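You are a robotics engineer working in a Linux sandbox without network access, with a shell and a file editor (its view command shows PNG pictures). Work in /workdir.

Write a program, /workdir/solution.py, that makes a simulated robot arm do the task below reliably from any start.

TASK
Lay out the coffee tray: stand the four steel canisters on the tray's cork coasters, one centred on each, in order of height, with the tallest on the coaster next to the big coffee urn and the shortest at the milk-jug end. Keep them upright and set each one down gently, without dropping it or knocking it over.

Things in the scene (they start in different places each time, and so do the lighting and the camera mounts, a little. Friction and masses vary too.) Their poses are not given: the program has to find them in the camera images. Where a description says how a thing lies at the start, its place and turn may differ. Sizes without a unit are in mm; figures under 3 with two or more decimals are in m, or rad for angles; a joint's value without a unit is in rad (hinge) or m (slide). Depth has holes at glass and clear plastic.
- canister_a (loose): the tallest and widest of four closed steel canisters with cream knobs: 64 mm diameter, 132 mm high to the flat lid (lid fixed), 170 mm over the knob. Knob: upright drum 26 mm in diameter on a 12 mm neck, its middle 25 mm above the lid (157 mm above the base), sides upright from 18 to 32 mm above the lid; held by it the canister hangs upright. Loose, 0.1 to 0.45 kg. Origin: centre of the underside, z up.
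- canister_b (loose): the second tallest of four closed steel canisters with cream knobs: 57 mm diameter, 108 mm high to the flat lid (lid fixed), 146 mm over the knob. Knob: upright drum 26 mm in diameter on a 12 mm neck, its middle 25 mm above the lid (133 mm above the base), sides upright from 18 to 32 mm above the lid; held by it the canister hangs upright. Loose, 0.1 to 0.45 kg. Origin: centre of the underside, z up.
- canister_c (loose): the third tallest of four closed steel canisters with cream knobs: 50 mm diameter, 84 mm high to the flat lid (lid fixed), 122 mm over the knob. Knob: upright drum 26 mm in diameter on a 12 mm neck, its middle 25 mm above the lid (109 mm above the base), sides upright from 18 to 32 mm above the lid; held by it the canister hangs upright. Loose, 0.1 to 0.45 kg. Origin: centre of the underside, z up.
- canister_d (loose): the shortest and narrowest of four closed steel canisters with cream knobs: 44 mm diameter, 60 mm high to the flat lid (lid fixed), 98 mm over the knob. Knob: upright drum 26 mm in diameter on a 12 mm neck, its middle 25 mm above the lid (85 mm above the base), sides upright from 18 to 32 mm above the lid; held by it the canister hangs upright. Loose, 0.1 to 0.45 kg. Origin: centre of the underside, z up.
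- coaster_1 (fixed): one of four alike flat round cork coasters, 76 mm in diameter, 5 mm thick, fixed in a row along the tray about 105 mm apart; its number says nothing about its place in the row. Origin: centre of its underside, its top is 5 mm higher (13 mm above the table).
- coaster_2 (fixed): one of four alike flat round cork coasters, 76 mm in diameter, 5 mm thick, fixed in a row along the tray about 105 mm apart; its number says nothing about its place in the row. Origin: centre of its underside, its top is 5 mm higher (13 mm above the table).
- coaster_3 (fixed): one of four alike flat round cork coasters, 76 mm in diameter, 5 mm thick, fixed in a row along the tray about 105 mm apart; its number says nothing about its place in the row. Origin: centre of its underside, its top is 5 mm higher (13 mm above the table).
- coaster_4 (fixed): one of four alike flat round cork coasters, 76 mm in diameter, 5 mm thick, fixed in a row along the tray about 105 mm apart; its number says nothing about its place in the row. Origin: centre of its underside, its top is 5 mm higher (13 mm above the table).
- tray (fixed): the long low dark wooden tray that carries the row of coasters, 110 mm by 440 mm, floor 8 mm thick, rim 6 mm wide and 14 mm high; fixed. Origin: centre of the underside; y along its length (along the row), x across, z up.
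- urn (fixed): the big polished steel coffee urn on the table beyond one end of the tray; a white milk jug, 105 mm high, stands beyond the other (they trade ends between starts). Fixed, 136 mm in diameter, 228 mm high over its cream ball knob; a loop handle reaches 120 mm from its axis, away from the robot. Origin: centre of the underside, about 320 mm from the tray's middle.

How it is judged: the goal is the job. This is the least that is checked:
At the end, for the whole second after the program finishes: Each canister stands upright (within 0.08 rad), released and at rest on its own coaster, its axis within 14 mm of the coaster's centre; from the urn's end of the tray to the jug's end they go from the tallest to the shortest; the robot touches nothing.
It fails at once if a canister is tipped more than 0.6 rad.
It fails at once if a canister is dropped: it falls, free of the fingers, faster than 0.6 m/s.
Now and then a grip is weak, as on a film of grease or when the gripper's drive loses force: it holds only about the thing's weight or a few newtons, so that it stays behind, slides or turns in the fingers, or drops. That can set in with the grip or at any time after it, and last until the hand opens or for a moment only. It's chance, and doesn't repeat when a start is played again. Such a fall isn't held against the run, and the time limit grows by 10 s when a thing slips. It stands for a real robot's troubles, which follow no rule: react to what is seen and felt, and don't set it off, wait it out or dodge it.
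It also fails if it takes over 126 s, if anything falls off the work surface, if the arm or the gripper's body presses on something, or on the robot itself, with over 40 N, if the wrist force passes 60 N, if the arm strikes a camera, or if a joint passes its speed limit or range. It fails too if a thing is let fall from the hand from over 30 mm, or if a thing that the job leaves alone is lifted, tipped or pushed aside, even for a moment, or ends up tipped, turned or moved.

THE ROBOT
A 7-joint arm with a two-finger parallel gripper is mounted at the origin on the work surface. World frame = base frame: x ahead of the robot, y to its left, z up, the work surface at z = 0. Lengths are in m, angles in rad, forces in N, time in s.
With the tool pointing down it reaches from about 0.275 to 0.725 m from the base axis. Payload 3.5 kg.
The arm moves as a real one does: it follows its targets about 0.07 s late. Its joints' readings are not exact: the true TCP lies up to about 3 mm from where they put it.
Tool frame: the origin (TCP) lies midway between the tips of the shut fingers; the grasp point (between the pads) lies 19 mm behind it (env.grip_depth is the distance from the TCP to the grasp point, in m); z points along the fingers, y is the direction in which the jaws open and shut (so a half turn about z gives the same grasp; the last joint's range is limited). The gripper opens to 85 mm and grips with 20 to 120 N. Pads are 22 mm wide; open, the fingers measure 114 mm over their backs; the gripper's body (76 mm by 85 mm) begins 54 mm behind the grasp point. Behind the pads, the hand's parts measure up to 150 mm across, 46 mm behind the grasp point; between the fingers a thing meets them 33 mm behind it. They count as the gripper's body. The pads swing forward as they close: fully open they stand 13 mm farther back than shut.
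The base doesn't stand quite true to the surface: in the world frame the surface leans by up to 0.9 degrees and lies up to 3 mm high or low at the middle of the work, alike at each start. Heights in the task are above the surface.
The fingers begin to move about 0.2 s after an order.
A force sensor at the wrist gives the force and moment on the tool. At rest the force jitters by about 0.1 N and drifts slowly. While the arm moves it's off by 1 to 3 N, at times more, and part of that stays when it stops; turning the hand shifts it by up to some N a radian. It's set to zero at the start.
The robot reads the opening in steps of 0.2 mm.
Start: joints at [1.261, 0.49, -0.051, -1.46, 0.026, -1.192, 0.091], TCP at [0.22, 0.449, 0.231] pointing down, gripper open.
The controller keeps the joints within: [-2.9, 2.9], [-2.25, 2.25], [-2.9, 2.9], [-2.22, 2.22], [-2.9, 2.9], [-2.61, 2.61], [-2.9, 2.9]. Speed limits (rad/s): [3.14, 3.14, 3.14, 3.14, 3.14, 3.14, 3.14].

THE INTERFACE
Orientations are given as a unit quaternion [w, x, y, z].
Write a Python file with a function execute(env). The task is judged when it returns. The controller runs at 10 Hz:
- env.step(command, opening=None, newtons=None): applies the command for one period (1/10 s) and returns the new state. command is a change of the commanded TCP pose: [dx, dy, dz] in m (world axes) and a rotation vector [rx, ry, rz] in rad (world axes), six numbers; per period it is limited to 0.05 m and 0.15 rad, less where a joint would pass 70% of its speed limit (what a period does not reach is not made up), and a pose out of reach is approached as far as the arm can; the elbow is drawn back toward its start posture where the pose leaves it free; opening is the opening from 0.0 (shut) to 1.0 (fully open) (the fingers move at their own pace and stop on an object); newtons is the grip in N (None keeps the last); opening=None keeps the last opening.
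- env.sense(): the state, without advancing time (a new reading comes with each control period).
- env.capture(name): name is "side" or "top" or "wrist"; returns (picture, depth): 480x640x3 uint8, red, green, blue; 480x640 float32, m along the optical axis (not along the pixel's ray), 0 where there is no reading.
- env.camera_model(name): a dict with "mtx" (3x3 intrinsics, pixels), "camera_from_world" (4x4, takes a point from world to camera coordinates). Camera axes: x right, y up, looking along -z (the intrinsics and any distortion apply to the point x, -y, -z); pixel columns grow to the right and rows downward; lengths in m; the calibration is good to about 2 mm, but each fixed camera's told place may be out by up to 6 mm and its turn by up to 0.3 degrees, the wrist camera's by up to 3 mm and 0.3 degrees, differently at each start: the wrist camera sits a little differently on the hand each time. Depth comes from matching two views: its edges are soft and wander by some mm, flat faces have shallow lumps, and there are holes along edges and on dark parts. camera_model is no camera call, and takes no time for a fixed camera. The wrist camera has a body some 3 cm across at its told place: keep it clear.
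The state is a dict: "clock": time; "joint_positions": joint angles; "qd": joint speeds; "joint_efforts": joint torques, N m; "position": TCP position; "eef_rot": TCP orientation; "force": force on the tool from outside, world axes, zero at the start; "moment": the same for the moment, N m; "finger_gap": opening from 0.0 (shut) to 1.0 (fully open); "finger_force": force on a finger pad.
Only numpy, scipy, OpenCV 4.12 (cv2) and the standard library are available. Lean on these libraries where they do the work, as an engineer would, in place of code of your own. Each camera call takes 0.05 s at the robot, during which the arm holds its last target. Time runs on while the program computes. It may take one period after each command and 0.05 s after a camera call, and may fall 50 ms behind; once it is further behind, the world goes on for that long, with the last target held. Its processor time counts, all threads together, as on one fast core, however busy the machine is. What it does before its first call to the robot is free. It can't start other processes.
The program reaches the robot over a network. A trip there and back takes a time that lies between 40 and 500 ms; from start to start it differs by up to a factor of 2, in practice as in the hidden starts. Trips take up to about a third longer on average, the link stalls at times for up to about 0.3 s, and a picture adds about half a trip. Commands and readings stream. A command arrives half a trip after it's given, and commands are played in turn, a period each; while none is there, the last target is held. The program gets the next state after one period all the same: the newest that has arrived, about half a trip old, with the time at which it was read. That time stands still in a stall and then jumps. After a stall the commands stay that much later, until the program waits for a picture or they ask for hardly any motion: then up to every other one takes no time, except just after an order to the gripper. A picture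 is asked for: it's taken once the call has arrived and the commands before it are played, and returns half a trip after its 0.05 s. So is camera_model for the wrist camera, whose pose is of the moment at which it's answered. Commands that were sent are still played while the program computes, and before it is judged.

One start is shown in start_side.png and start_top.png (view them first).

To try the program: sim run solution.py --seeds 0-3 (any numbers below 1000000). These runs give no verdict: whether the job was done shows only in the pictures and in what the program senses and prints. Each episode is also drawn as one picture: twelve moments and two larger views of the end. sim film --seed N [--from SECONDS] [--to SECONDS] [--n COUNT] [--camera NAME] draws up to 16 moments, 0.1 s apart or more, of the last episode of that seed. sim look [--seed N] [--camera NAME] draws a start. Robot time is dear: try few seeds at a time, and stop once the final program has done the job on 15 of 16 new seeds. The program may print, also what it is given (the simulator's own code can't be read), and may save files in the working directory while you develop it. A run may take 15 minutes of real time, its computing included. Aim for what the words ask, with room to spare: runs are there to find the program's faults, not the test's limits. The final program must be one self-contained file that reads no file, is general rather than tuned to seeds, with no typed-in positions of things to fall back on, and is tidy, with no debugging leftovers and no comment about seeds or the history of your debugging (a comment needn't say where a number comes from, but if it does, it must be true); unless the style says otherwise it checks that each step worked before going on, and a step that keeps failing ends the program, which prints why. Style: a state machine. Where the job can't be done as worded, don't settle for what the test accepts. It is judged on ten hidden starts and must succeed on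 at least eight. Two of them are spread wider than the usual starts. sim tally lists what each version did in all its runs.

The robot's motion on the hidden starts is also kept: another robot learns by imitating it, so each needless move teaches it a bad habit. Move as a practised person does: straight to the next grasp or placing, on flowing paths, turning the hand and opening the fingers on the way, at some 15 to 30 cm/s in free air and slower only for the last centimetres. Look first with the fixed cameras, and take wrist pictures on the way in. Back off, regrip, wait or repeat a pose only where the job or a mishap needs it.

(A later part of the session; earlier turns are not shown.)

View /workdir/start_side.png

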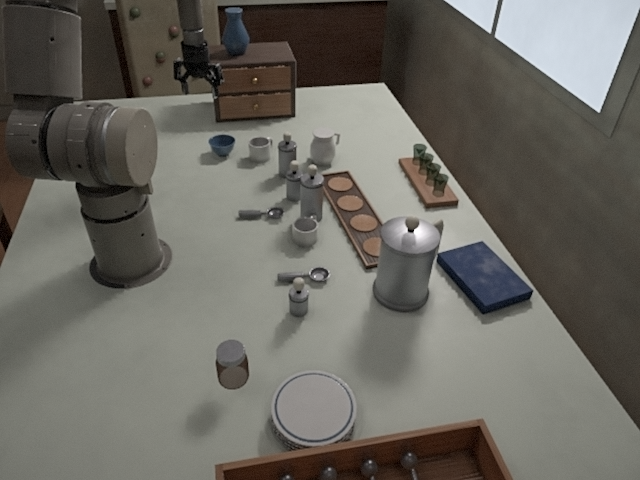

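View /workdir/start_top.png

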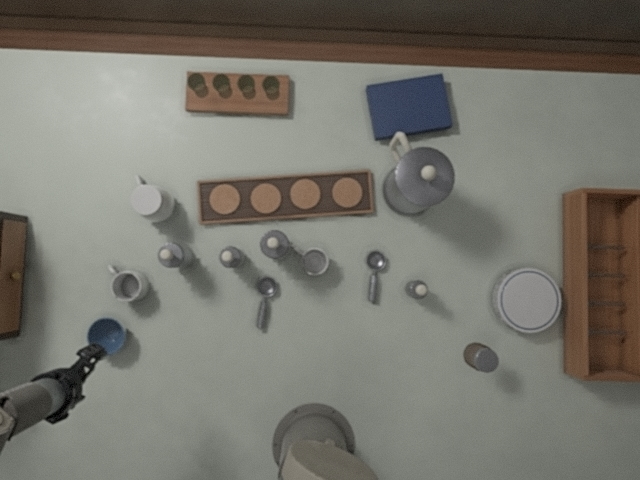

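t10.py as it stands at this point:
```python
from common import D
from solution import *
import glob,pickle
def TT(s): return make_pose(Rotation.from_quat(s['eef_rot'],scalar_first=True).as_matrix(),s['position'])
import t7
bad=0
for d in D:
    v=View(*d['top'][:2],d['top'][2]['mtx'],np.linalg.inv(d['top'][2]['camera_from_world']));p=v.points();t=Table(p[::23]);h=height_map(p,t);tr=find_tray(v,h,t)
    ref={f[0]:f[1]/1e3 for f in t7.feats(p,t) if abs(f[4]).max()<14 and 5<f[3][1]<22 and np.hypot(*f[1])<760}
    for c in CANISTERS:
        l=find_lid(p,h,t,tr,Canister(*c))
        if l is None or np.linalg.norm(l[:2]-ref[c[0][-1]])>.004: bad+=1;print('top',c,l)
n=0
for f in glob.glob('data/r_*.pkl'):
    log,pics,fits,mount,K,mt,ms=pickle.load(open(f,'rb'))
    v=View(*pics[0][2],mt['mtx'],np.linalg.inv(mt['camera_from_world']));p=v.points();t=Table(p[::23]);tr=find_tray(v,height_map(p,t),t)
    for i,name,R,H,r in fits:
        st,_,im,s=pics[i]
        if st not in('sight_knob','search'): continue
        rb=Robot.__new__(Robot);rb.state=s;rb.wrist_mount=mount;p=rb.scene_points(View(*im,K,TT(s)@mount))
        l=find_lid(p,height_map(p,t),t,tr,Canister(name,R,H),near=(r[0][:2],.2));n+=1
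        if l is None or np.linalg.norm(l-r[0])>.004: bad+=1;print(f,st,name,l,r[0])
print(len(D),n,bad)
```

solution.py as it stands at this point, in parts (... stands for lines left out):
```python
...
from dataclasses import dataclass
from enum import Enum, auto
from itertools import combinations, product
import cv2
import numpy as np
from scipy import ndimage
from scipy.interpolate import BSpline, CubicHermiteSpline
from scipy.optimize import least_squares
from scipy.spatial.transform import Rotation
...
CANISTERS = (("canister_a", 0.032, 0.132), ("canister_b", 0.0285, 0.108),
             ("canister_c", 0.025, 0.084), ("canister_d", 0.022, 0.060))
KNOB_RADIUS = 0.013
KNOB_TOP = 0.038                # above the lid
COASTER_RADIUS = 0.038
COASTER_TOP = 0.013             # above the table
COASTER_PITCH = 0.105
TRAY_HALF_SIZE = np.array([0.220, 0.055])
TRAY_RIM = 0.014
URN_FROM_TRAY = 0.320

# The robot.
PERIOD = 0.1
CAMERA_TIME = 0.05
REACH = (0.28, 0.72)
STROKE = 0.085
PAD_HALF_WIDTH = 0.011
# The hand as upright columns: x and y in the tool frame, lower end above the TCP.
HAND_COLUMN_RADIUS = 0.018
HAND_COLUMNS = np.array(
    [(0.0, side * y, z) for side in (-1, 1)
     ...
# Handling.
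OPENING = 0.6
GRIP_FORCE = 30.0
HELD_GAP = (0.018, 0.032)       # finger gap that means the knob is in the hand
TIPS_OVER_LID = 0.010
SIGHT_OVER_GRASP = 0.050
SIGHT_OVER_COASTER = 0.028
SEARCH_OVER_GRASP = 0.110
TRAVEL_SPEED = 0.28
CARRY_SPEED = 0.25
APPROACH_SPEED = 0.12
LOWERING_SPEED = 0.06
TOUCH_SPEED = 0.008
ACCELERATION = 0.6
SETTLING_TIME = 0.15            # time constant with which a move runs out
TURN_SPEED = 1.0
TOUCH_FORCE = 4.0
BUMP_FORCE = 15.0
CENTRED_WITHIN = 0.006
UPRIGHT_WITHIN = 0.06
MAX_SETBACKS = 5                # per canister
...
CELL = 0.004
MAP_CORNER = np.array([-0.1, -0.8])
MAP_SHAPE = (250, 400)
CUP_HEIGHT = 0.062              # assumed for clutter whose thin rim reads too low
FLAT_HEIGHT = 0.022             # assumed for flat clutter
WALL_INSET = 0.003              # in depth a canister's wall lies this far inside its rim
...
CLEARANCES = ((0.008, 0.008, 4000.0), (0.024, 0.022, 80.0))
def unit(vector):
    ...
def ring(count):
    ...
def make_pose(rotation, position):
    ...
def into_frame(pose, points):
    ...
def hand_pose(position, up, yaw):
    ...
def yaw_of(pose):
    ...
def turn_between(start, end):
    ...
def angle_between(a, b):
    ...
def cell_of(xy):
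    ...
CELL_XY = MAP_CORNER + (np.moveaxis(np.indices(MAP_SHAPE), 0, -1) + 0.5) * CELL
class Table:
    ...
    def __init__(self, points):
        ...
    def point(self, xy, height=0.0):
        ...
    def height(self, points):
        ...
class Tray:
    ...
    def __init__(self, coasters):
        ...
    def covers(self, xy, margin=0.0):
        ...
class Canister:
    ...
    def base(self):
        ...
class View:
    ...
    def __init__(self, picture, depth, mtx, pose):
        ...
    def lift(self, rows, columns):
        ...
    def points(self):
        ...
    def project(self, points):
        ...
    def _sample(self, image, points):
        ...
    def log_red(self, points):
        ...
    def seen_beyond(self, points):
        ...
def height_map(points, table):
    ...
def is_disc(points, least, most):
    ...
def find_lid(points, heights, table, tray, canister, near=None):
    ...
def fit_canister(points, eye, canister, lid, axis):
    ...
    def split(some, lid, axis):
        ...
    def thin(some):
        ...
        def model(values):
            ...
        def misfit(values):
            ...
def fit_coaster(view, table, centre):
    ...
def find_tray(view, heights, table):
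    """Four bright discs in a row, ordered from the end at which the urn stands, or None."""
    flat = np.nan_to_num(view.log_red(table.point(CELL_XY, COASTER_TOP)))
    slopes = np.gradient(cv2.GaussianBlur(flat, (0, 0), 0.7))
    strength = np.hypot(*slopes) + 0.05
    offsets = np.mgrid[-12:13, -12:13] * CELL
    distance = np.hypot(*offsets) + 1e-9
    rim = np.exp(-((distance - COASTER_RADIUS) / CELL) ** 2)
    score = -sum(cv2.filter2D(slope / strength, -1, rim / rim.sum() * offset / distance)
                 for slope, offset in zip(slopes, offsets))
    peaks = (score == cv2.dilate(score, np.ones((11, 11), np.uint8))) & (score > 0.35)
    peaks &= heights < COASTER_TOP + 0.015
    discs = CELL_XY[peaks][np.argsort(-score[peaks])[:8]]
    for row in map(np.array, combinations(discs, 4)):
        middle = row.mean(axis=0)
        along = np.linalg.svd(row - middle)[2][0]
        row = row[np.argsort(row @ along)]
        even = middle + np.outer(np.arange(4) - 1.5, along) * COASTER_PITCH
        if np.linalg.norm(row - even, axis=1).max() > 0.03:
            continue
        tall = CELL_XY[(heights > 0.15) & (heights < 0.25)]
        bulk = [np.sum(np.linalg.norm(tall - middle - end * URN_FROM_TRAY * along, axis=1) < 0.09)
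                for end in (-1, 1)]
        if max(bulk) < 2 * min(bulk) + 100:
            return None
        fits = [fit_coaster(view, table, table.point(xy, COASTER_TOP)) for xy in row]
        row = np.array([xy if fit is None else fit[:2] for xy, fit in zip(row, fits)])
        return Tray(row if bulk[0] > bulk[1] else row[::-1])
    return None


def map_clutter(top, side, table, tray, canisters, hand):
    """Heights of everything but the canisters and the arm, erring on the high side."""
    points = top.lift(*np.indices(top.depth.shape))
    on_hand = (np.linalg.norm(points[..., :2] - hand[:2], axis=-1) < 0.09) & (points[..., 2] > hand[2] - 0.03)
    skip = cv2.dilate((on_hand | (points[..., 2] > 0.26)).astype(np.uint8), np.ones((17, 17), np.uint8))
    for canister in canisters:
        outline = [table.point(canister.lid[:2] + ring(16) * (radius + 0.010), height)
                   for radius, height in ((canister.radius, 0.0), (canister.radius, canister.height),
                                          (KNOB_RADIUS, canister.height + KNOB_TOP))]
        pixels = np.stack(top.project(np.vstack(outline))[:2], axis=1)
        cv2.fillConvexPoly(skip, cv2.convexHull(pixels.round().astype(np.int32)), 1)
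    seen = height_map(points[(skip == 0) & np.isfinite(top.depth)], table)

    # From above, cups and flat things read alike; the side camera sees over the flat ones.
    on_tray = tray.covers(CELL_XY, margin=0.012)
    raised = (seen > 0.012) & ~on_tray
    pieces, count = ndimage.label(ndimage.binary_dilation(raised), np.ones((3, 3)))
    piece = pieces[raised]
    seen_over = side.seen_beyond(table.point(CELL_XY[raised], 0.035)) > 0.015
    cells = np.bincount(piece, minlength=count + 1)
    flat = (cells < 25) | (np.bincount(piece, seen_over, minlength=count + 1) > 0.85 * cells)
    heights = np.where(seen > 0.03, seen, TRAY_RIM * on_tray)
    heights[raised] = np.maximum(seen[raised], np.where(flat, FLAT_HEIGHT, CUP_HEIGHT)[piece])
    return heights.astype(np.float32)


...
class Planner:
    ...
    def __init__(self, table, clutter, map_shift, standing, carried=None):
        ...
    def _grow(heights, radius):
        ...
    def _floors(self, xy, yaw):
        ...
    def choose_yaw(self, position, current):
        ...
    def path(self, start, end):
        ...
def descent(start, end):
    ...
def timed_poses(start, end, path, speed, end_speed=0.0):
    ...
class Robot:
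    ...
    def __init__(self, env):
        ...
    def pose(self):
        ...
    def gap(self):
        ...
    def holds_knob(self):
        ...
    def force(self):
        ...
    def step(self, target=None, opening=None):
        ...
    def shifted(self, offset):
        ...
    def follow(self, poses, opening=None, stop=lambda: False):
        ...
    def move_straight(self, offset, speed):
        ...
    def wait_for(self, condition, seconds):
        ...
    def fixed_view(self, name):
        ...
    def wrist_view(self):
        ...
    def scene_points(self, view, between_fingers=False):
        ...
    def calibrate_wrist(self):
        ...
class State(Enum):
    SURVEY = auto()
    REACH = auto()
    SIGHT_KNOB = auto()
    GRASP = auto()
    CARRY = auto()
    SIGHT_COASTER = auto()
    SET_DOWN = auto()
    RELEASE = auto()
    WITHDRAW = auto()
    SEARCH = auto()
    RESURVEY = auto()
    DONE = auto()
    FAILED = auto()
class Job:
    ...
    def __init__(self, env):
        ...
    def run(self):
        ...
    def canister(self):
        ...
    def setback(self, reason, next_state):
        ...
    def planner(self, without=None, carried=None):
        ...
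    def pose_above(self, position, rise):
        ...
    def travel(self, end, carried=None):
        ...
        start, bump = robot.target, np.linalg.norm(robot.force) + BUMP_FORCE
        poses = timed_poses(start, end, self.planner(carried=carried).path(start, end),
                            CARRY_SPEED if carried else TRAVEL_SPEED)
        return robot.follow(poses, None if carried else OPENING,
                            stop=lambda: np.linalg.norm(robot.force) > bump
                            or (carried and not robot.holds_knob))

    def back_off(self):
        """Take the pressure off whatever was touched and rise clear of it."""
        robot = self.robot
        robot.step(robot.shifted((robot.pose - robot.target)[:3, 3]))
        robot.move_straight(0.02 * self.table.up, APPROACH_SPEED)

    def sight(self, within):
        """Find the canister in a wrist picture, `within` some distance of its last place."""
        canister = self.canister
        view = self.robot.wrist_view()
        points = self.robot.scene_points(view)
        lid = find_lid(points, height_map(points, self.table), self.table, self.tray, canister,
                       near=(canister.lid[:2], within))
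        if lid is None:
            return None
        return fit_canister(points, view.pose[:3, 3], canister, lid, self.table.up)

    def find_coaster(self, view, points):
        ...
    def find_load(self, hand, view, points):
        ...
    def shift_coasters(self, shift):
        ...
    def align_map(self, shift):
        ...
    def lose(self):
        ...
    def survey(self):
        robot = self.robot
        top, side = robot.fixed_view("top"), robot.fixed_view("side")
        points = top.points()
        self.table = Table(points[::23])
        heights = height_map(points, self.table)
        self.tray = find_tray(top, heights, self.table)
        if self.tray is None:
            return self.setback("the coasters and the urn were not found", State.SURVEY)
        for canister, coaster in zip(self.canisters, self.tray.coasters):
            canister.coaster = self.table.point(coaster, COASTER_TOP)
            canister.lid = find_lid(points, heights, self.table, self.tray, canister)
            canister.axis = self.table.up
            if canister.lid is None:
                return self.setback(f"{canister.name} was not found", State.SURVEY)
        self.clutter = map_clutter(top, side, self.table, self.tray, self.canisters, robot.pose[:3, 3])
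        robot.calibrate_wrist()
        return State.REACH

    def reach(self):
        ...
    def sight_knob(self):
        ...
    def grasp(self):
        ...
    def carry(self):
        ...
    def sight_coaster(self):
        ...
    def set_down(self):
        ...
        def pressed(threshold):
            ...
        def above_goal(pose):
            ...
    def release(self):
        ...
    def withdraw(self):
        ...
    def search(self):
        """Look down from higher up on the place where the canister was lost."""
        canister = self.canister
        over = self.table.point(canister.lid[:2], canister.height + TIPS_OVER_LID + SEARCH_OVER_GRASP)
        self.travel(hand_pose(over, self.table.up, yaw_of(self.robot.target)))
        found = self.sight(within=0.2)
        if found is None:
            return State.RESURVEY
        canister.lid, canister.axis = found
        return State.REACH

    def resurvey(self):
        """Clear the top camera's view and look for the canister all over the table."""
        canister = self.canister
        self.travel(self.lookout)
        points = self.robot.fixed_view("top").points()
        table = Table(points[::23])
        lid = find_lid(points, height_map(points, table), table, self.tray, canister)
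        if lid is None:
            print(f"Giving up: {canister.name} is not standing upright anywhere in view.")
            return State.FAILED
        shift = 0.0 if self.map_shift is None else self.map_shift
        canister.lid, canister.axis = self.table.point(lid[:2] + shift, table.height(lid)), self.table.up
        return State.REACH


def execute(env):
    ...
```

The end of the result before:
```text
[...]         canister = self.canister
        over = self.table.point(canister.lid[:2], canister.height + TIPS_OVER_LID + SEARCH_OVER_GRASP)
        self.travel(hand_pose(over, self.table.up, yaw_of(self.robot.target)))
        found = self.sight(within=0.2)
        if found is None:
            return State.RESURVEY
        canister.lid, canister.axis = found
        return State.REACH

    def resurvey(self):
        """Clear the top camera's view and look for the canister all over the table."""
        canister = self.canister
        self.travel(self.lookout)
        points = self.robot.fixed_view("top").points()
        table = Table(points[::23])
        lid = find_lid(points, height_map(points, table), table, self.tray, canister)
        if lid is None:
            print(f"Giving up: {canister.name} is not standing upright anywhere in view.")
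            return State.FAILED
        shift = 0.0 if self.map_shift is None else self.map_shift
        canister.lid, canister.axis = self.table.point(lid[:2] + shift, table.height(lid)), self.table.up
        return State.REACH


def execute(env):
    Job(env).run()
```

```bash
cd /workdir; cat > t11.py <<'E'
exec(open('t10.py').read().split('bad=0')[0])
log,pics,fits,mount,K,mt,ms=pickle.load(open('data/r_5f9219.pkl','rb'))
v=View(*pics[0][2],mt['mtx'],np.linalg.inv(mt['camera_from_world']));p=v.points();t=Table(p[::23]);tr=find_tray(v,height_map(p,t),t)
np.set_printoptions(precision=4)
for i,name,R,H,r in fits:
    st,_,im,s=pics[i]
    if st=='sight_knob' and name[-1]=='c':
        rb=Robot.__new__(Robot);rb.state=s;rb.wrist_mount=mount;w=View(*im,K,TT(s)@mount);p=rb.scene_points(w)
        l=find_lid(p,height_map(p,t),t,tr,Canister(name,R,H),near=(r[0][:2],.2));print(l,r[0],tr.coasters,fit_canister(p,w.pose[:3,3],Canister(name,R,H),l,t.up),w.project(l))
E
python3 t11.py
```

```text
[ 0.6174 -0.0667  0.1017] [ 0.4996 -0.1154  0.0847] [[ 0.6259  0.0404]
 [ 0.6263 -0.067 ]
 [ 0.6266 -0.169 ]
 [ 0.6286 -0.277 ]] None (np.float64(84.8812450855726), np.float64(58.405434586481874), np.float64(0.1750130394464062))
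```

```bash
cd /workdir; python3 - <<'E'
s=open('solution.py').read()
def rep(a,b):
    global s
    assert s.count(a)==1,a
    s=s.replace(a,b)
rep('''        points = self.robot.scene_points(view)
''','''        points = self.robot.scene_points(view)
        for other in self.canisters:
            if other is not canister:
                apart = np.linalg.norm(points[:, :2] - other.lid[:2], axis=1)
                points = points[apart > other.radius + 0.005]
''')
rep('''    on_hand = (np.linalg.norm(points[..., :2] - hand[:2], axis=-1) < 0.09) & (points[..., 2] > hand[2] - 0.03)
    skip = cv2.dilate((on_hand | (points[..., 2] > 0.26)).astype(np.uint8), np.ones((17, 17), np.uint8))
''','''    by_hand = np.linalg.norm(points[..., :2] - hand[:2], axis=-1) < 0.09
    arm = points[..., 2] > np.where(by_hand, hand[2] - 0.03, URN_HEIGHT + 0.03)
    skip = cv2.dilate(arm.astype(np.uint8), np.ones((17, 17), np.uint8))
''')
rep("URN_FROM_TRAY = 0.320\n","URN_FROM_TRAY = 0.320\nURN_HEIGHT = 0.228\n")
rep("(heights < 0.25)]","(heights < URN_HEIGHT + 0.02)]")
rep('''        self.travel(hand_pose(over, self.table.up, yaw_of(self.robot.target)))
''','''        if not self.travel(hand_pose(over, self.table.up, yaw_of(self.robot.target))):
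            return self.bumped(State.SEARCH)
''')
rep('''        self.travel(self.lookout)
''','''        if not self.travel(self.lookout):
            return self.bumped(State.RESURVEY)
''')
rep('''    def back_off(self):
        """Take the pressure off whatever was touched and rise clear of it."""''','''    def bumped(self, next_state):
        """Take the pressure off whatever was touched too early and rise clear of it."""''')
rep('''0.02 * self.table.up, APPROACH_SPEED)
''','''0.02 * self.table.up, APPROACH_SPEED)
        return self.setback("something was in the way", next_state)
''')
import re
s,n=re.subn(r'( +)self\.back_off\(\)\n +return self\.setback\("[^"]*", (State\.\w+)\)',r'\1return self.bumped(\2)',s);assert n==4,n
rep('''        self.clutter = map_clutter(top, side, self.table, self.tray, self.canisters, robot.pose[:3, 3])''','''        self.clutter = map_clutter(top, side, self.table, self.tray, self.canisters,
                                   hand=robot.pose[:3, 3])''')
rep('''        over = self.table.point(canister.lid[:2], canister.height + TIPS_OVER_LID + SEARCH_OVER_GRASP)''','''        over = self.table.point(canister.lid[:2], canister.height + SEARCH_OVER_LID)''')
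rep("SEARCH_OVER_GRASP = 0.110","SEARCH_OVER_LID = 0.120")
rep('''        canister.lid, canister.axis = self.table.point(lid[:2] + shift, table.height(lid)), self.table.up
''','''        canister.lid = self.table.point(lid[:2] + shift, table.height(lid))
        canister.axis = self.table.up
''')
open('solution.py','w').write(s)
E
cat > t12.py <<'E'
exec(open('t6.py').read().split('ims=[]')[0])
j=Job(Env(D[0]));j.survey();a=j.pose_above(j.canister.lid,.06)
for b in (a,hand_pose(a[:3,3],j.table.up,0.),hand_pose(a[:3,3]+[0,0,.06],j.table.up,yaw_of(a))):
    P=timed_poses(a,b,j.planner().path(a,b),.28);print(len(P),np.isfinite(P).all(),abs(P[-1]-b).max())
E
python3 t12.py; sim run solution.py --seeds 2000-2003
```

```text
1 True 0.0
10 True 1.8662338113675098e-16
8 True 2.220446049250313e-16
seed 2000: ran (30.74 s, 0.33 s of it while the program computed)
  peaks (forces smoothed over 0.04 s; joint_speed as a share of its limit): {'wrist_N': 15.25, 'joint_speed': 0.34}
  printed:
    Done: all four canisters stand on their coasters.
seed 2001: ran (32.14 s, 0.29 s of it while the program computed)
  peaks (forces smoothed over 0.04 s; joint_speed as a share of its limit): {'wrist_N': 17.13, 'joint_speed': 0.42}
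  printed:
    Done: all four canisters stand on their coasters.
seed 2002: ran (29.26 s, 0.28 s of it while the program computed)
  peaks (forces smoothed over 0.04 s; joint_speed as a share of its limit): {'wrist_N': 15.72, 'joint_speed': 0.32}
  printed:
    Done: all four canisters stand on their coasters.
seed 2003: ran (37.02 s, 0.33 s of it while the program computed)
  peaks (forces smoothed over 0.04 s; joint_speed as a share of its limit): {'wrist_N': 14.45, 'joint_speed': 0.26}
  printed:
    21.2 s, canister_c: it slipped out of the fingers; trying again.
    Done: all four canisters stand on their coasters.
seed 2000 drawn, picture: /workdir/pics/film_54_2000.png
seed 2001 drawn, picture: /workdir/pics/film_54_2001.png
seed 2002 drawn, picture: /workdir/pics/film_54_2002.png
seed 2003 drawn, picture: /workdir/pics/film_54_2003.png
4 run
```

```bash
cd /workdir; sim film --seed 2003 --from 20.2 --to 25 --n 16 --camera wrist
```

```bash
cd /workdir; sim run solution.py --seeds 2004-2009 | grep -v -E "drawn|printed"
```

```text
picture: /workdir/pics/part_2_2003.png
```

```text
seed 2004: ran (31.16 s, 0.27 s of it while the program computed)
  peaks (forces smoothed over 0.04 s; joint_speed as a share of its limit): {'wrist_N': 10.15, 'joint_speed': 0.37}
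    17.7 s, canister_c: it slipped out of the fingers; trying again.
    Done: all four canisters stand on their coasters.
seed 2005: ran (34.55 s, 0.34 s of it while the program computed)
  peaks (forces smoothed over 0.04 s; joint_speed as a share of its limit): {'wrist_N': 15.37, 'joint_speed': 0.33}
    18.8 s, canister_c: it slipped out of the fingers; trying again.
    Done: all four canisters stand on their coasters.
seed 2006: ran (32.38 s, 0.27 s of it while the program computed)
  peaks (forces smoothed over 0.04 s; joint_speed as a share of its limit): {'wrist_N': 17.0, 'joint_speed': 0.31}
    Done: all four canisters stand on their coasters.
seed 2007: ran (31.47 s, 0.22 s of it while the program computed)
  peaks (forces smoothed over 0.04 s; joint_speed as a share of its limit): {'wrist_N': 15.91, 'joint_speed': 0.35}
    Done: all four canisters stand on their coasters.
seed 2008: ran (36.97 s, 0.39 s of it while the program computed)
  peaks (forces smoothed over 0.04 s; joint_speed as a share of its limit): {'wrist_N': 14.88, 'joint_speed': 0.36}
    12.9 s, canister_b: it slipped out of the fingers; trying again.
    28.3 s, canister_d: it slipped out of the fingers; trying again.
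    Done: all four canisters stand on their coasters.
seed 2009: ran (33.85 s, 0.29 s of it while the program computed)
  peaks (forces smoothed over 0.04 s; joint_speed as a share of its limit): {'wrist_N': 14.89, 'joint_speed': 0.31}
    Done: all four canisters stand on their coasters.
6 run
```

View /workdir/pics/part_2_2003.png

```bash
cd /workdir; sim film --seed 2004 --from 16.6 --to 18.1 --n 16 --camera wrist; sim film --seed 2005 --from 17.7 --to 19.2 --n 16 --camera wrist;  sim film --seed 2008 --from 11.8 --to 13.3 --n 16 --camera wrist; sim film --seed 2008 --from 27.2 --to 28.7 --n 16 --camera wrist; sim tally
```

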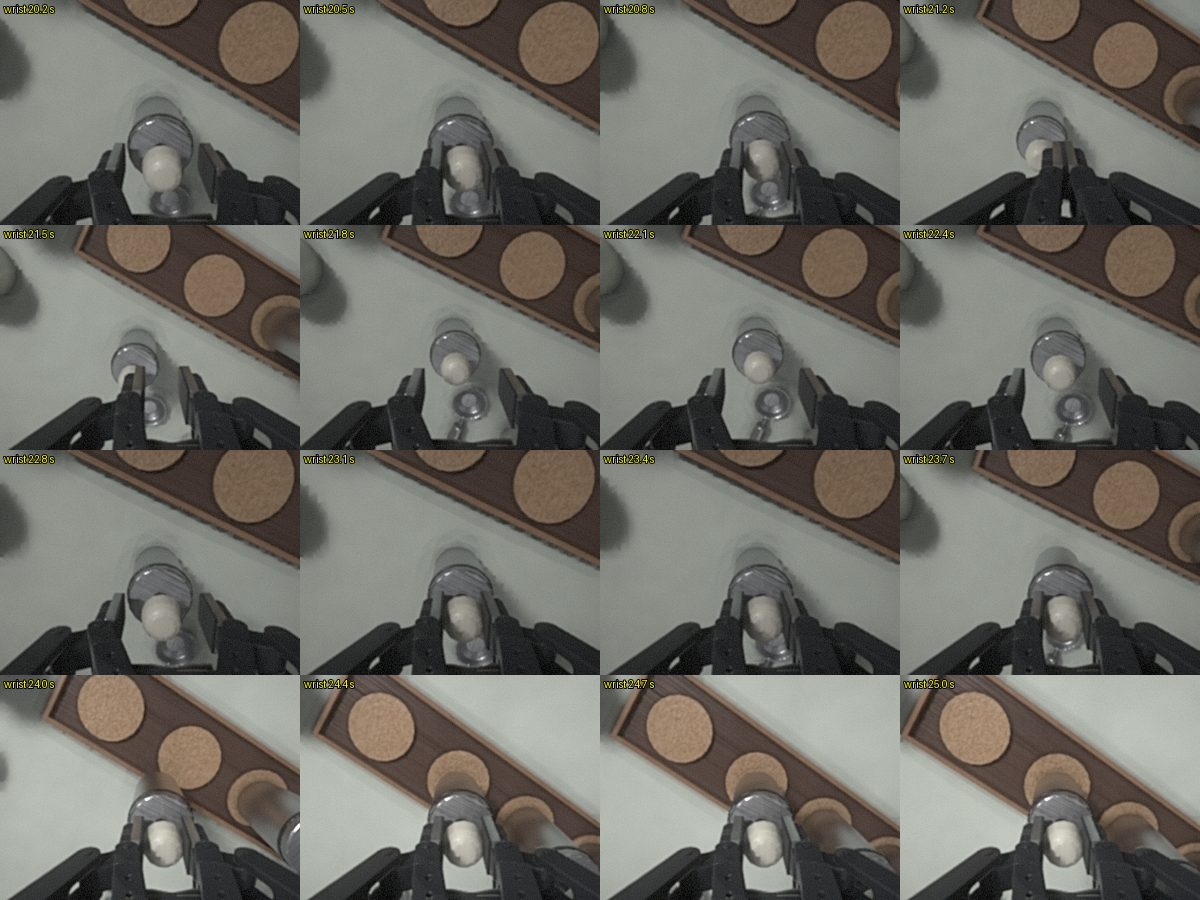

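```text
picture: /workdir/pics/part_3_2004.png
picture: /workdir/pics/part_4_2005.png
picture: /workdir/pics/part_5_2008.png
picture: /workdir/pics/part_6_2008.png
version 1, grab.py: 36 runs, on seeds 0-11,100-123; peak wrist force 0 N, highest fall 0 mm, largest shift of a thing to be left alone 0 mm
version 2, proto.py: 1 runs, on seeds 0; peak wrist force 13 N, highest fall 0 mm, largest shift of a thing to be left alone 0 mm
version 3, dbg.py: 1 runs, on seeds 0; peak wrist force 27 N, highest fall 0 mm, largest shift of a thing to be left alone 0 mm
version 4, dbg.py: 4 runs, on seeds 1-4; peak wrist force 20 N, highest fall 0 mm, largest shift of a thing to be left alone 4 mm
version 5, inj.py: 1 runs, on seeds 5; peak wrist force 12 N, highest fall 20 mm, largest shift of a thing to be left alone 0 mm
version 6, inj.py: 1 runs, on seeds 6; peak wrist force 20 N, highest fall 19 mm, largest shift of a thing to be left alone 0 mm
version 7, dbg.py: 6 runs, on seeds 7-12; peak wrist force 17 N, highest fall 0 mm, largest shift of a thing to be left alone 2 mm
version 8, solution.py as it stands: 10 runs, on seeds 2000-2009; peak wrist force 17 N, highest fall 0 mm, largest shift of a thing to be left alone 0 mm
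```

```bash
cd /workdir; python3 - <<'E'
import cv2,numpy as np
I=[cv2.resize(cv2.imread(f'pics/{n}.png'),None,fx=.8,fy=.8) for n in('part_3_2004','part_4_2005','part_5_2008','part_6_2008')]
cv2.imwrite('m1.png',np.vstack([np.hstack(I[:2]),np.hstack(I[2:])]))
E
for s in 1 2 3 4 7 8 9 10 11 12; do sim film --seed $s --n 4 --camera top; done; python3 -c "
import cv2,glob;print([(f,cv2.imread(f).shape) for f in sorted(glob.glob('/workdir/pics/part*'))][-3:])"
```

View /workdir/m1.png

```text
picture: /workdir/pics/part_7_1.png
picture: /workdir/pics/part_8_2.png
picture: /workdir/pics/part_9_3.png
picture: /workdir/pics/part_10_4.png
picture: /workdir/pics/part_11_7.png
picture: /workdir/pics/part_12_8.png
picture: /workdir/pics/part_13_9.png
picture: /workdir/pics/part_14_10.png
picture: /workdir/pics/part_15_11.png
picture: /workdir/pics/part_16_12.png
[('/workdir/pics/part_7_1.png', (900, 1200, 3)), ('/workdir/pics/part_8_2.png', (900, 1200, 3)), ('/workdir/pics/part_9_3.png', (900, 1200, 3))]
```

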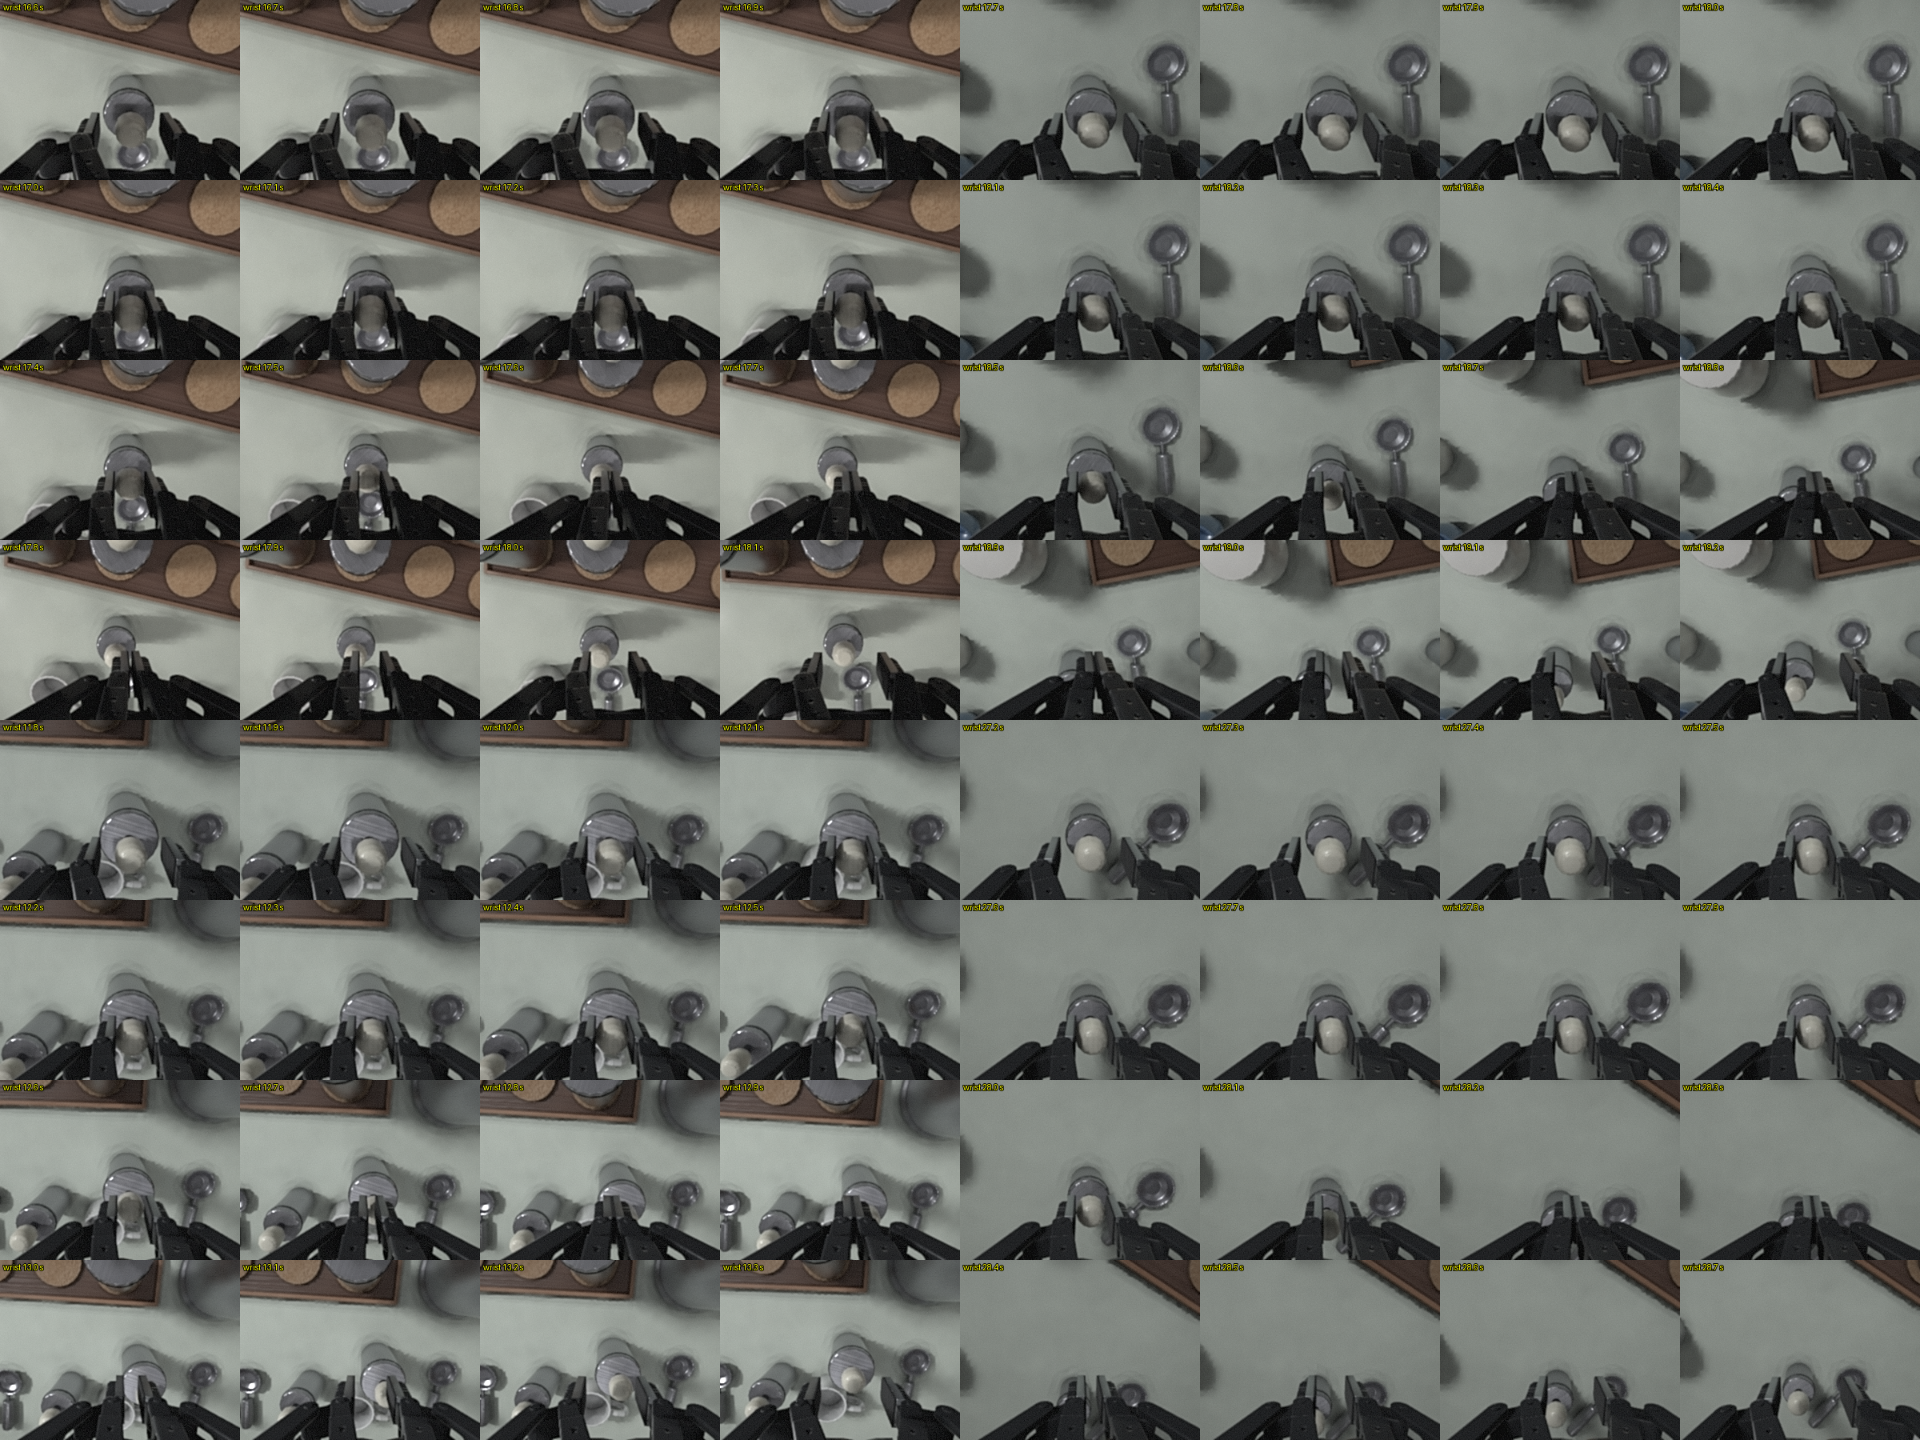

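```bash
cd /workdir; python3 - <<'E'
import cv2,numpy as np,glob
out=[]
for k,s in zip(range(7,17),(1,2,3,4,7,8,9,10,11,12)):
    I=cv2.imread(f'pics/part_{k}_{s}.png');a=I[:450,:600]
    rows=[]
    for b in (I[450:,:600],I[450:,600:]):
        rows.append(cv2.GaussianBlur(cv2.cvtColor(b,6),(0,0),.7))
    g=cv2.GaussianBlur(cv2.cvtColor(a,6),(0,0),.7)
    im=np.dstack([g,rows[1],rows[1]])[150:330,90:490];im=cv2.resize(im,None,fx=1.6,fy=1.6,interpolation=cv2.INTER_CUBIC);cv2.putText(im,str(s),(5,25),0,1,(0,0,255),2);out.append(im)
out+=[out[0]*0]*2
cv2.imwrite('m1.png',np.vstack([np.hstack(out[i:i+3]) for i in(0,3,6,9)]))
import pickle
from solution import *
np.set_printoptions(precision=1,suppress=True,linewidth=200)
ims=[]
for s,h in zip((1,2,3,4,7,8,9,10,11,12),'424d72 715a21 5f9219 4ef21c 44aed1 6b201a acae51 a63e7f 1d9c00 62ab18'.split()):
    log,pics,*_=pickle.load(open(f'data/r_{h}.pkl','rb'))
    r=[cv2.resize(p[2][0][100:480,130:530,::-1],None,fx=.6,fy=.6) for p in pics if p[0]=='sight_knob'][-4:]
    cv2.putText(r[0],str(s),(5,25),0,1,(0,0,255),2);ims.append(np.hstack(r))
cv2.imwrite('m2.png',np.vstack([np.hstack(ims[i:i+2]) for i in range(0,10,2)]))
E
```

View /workdir/m1.png

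View /workdir/m2.png

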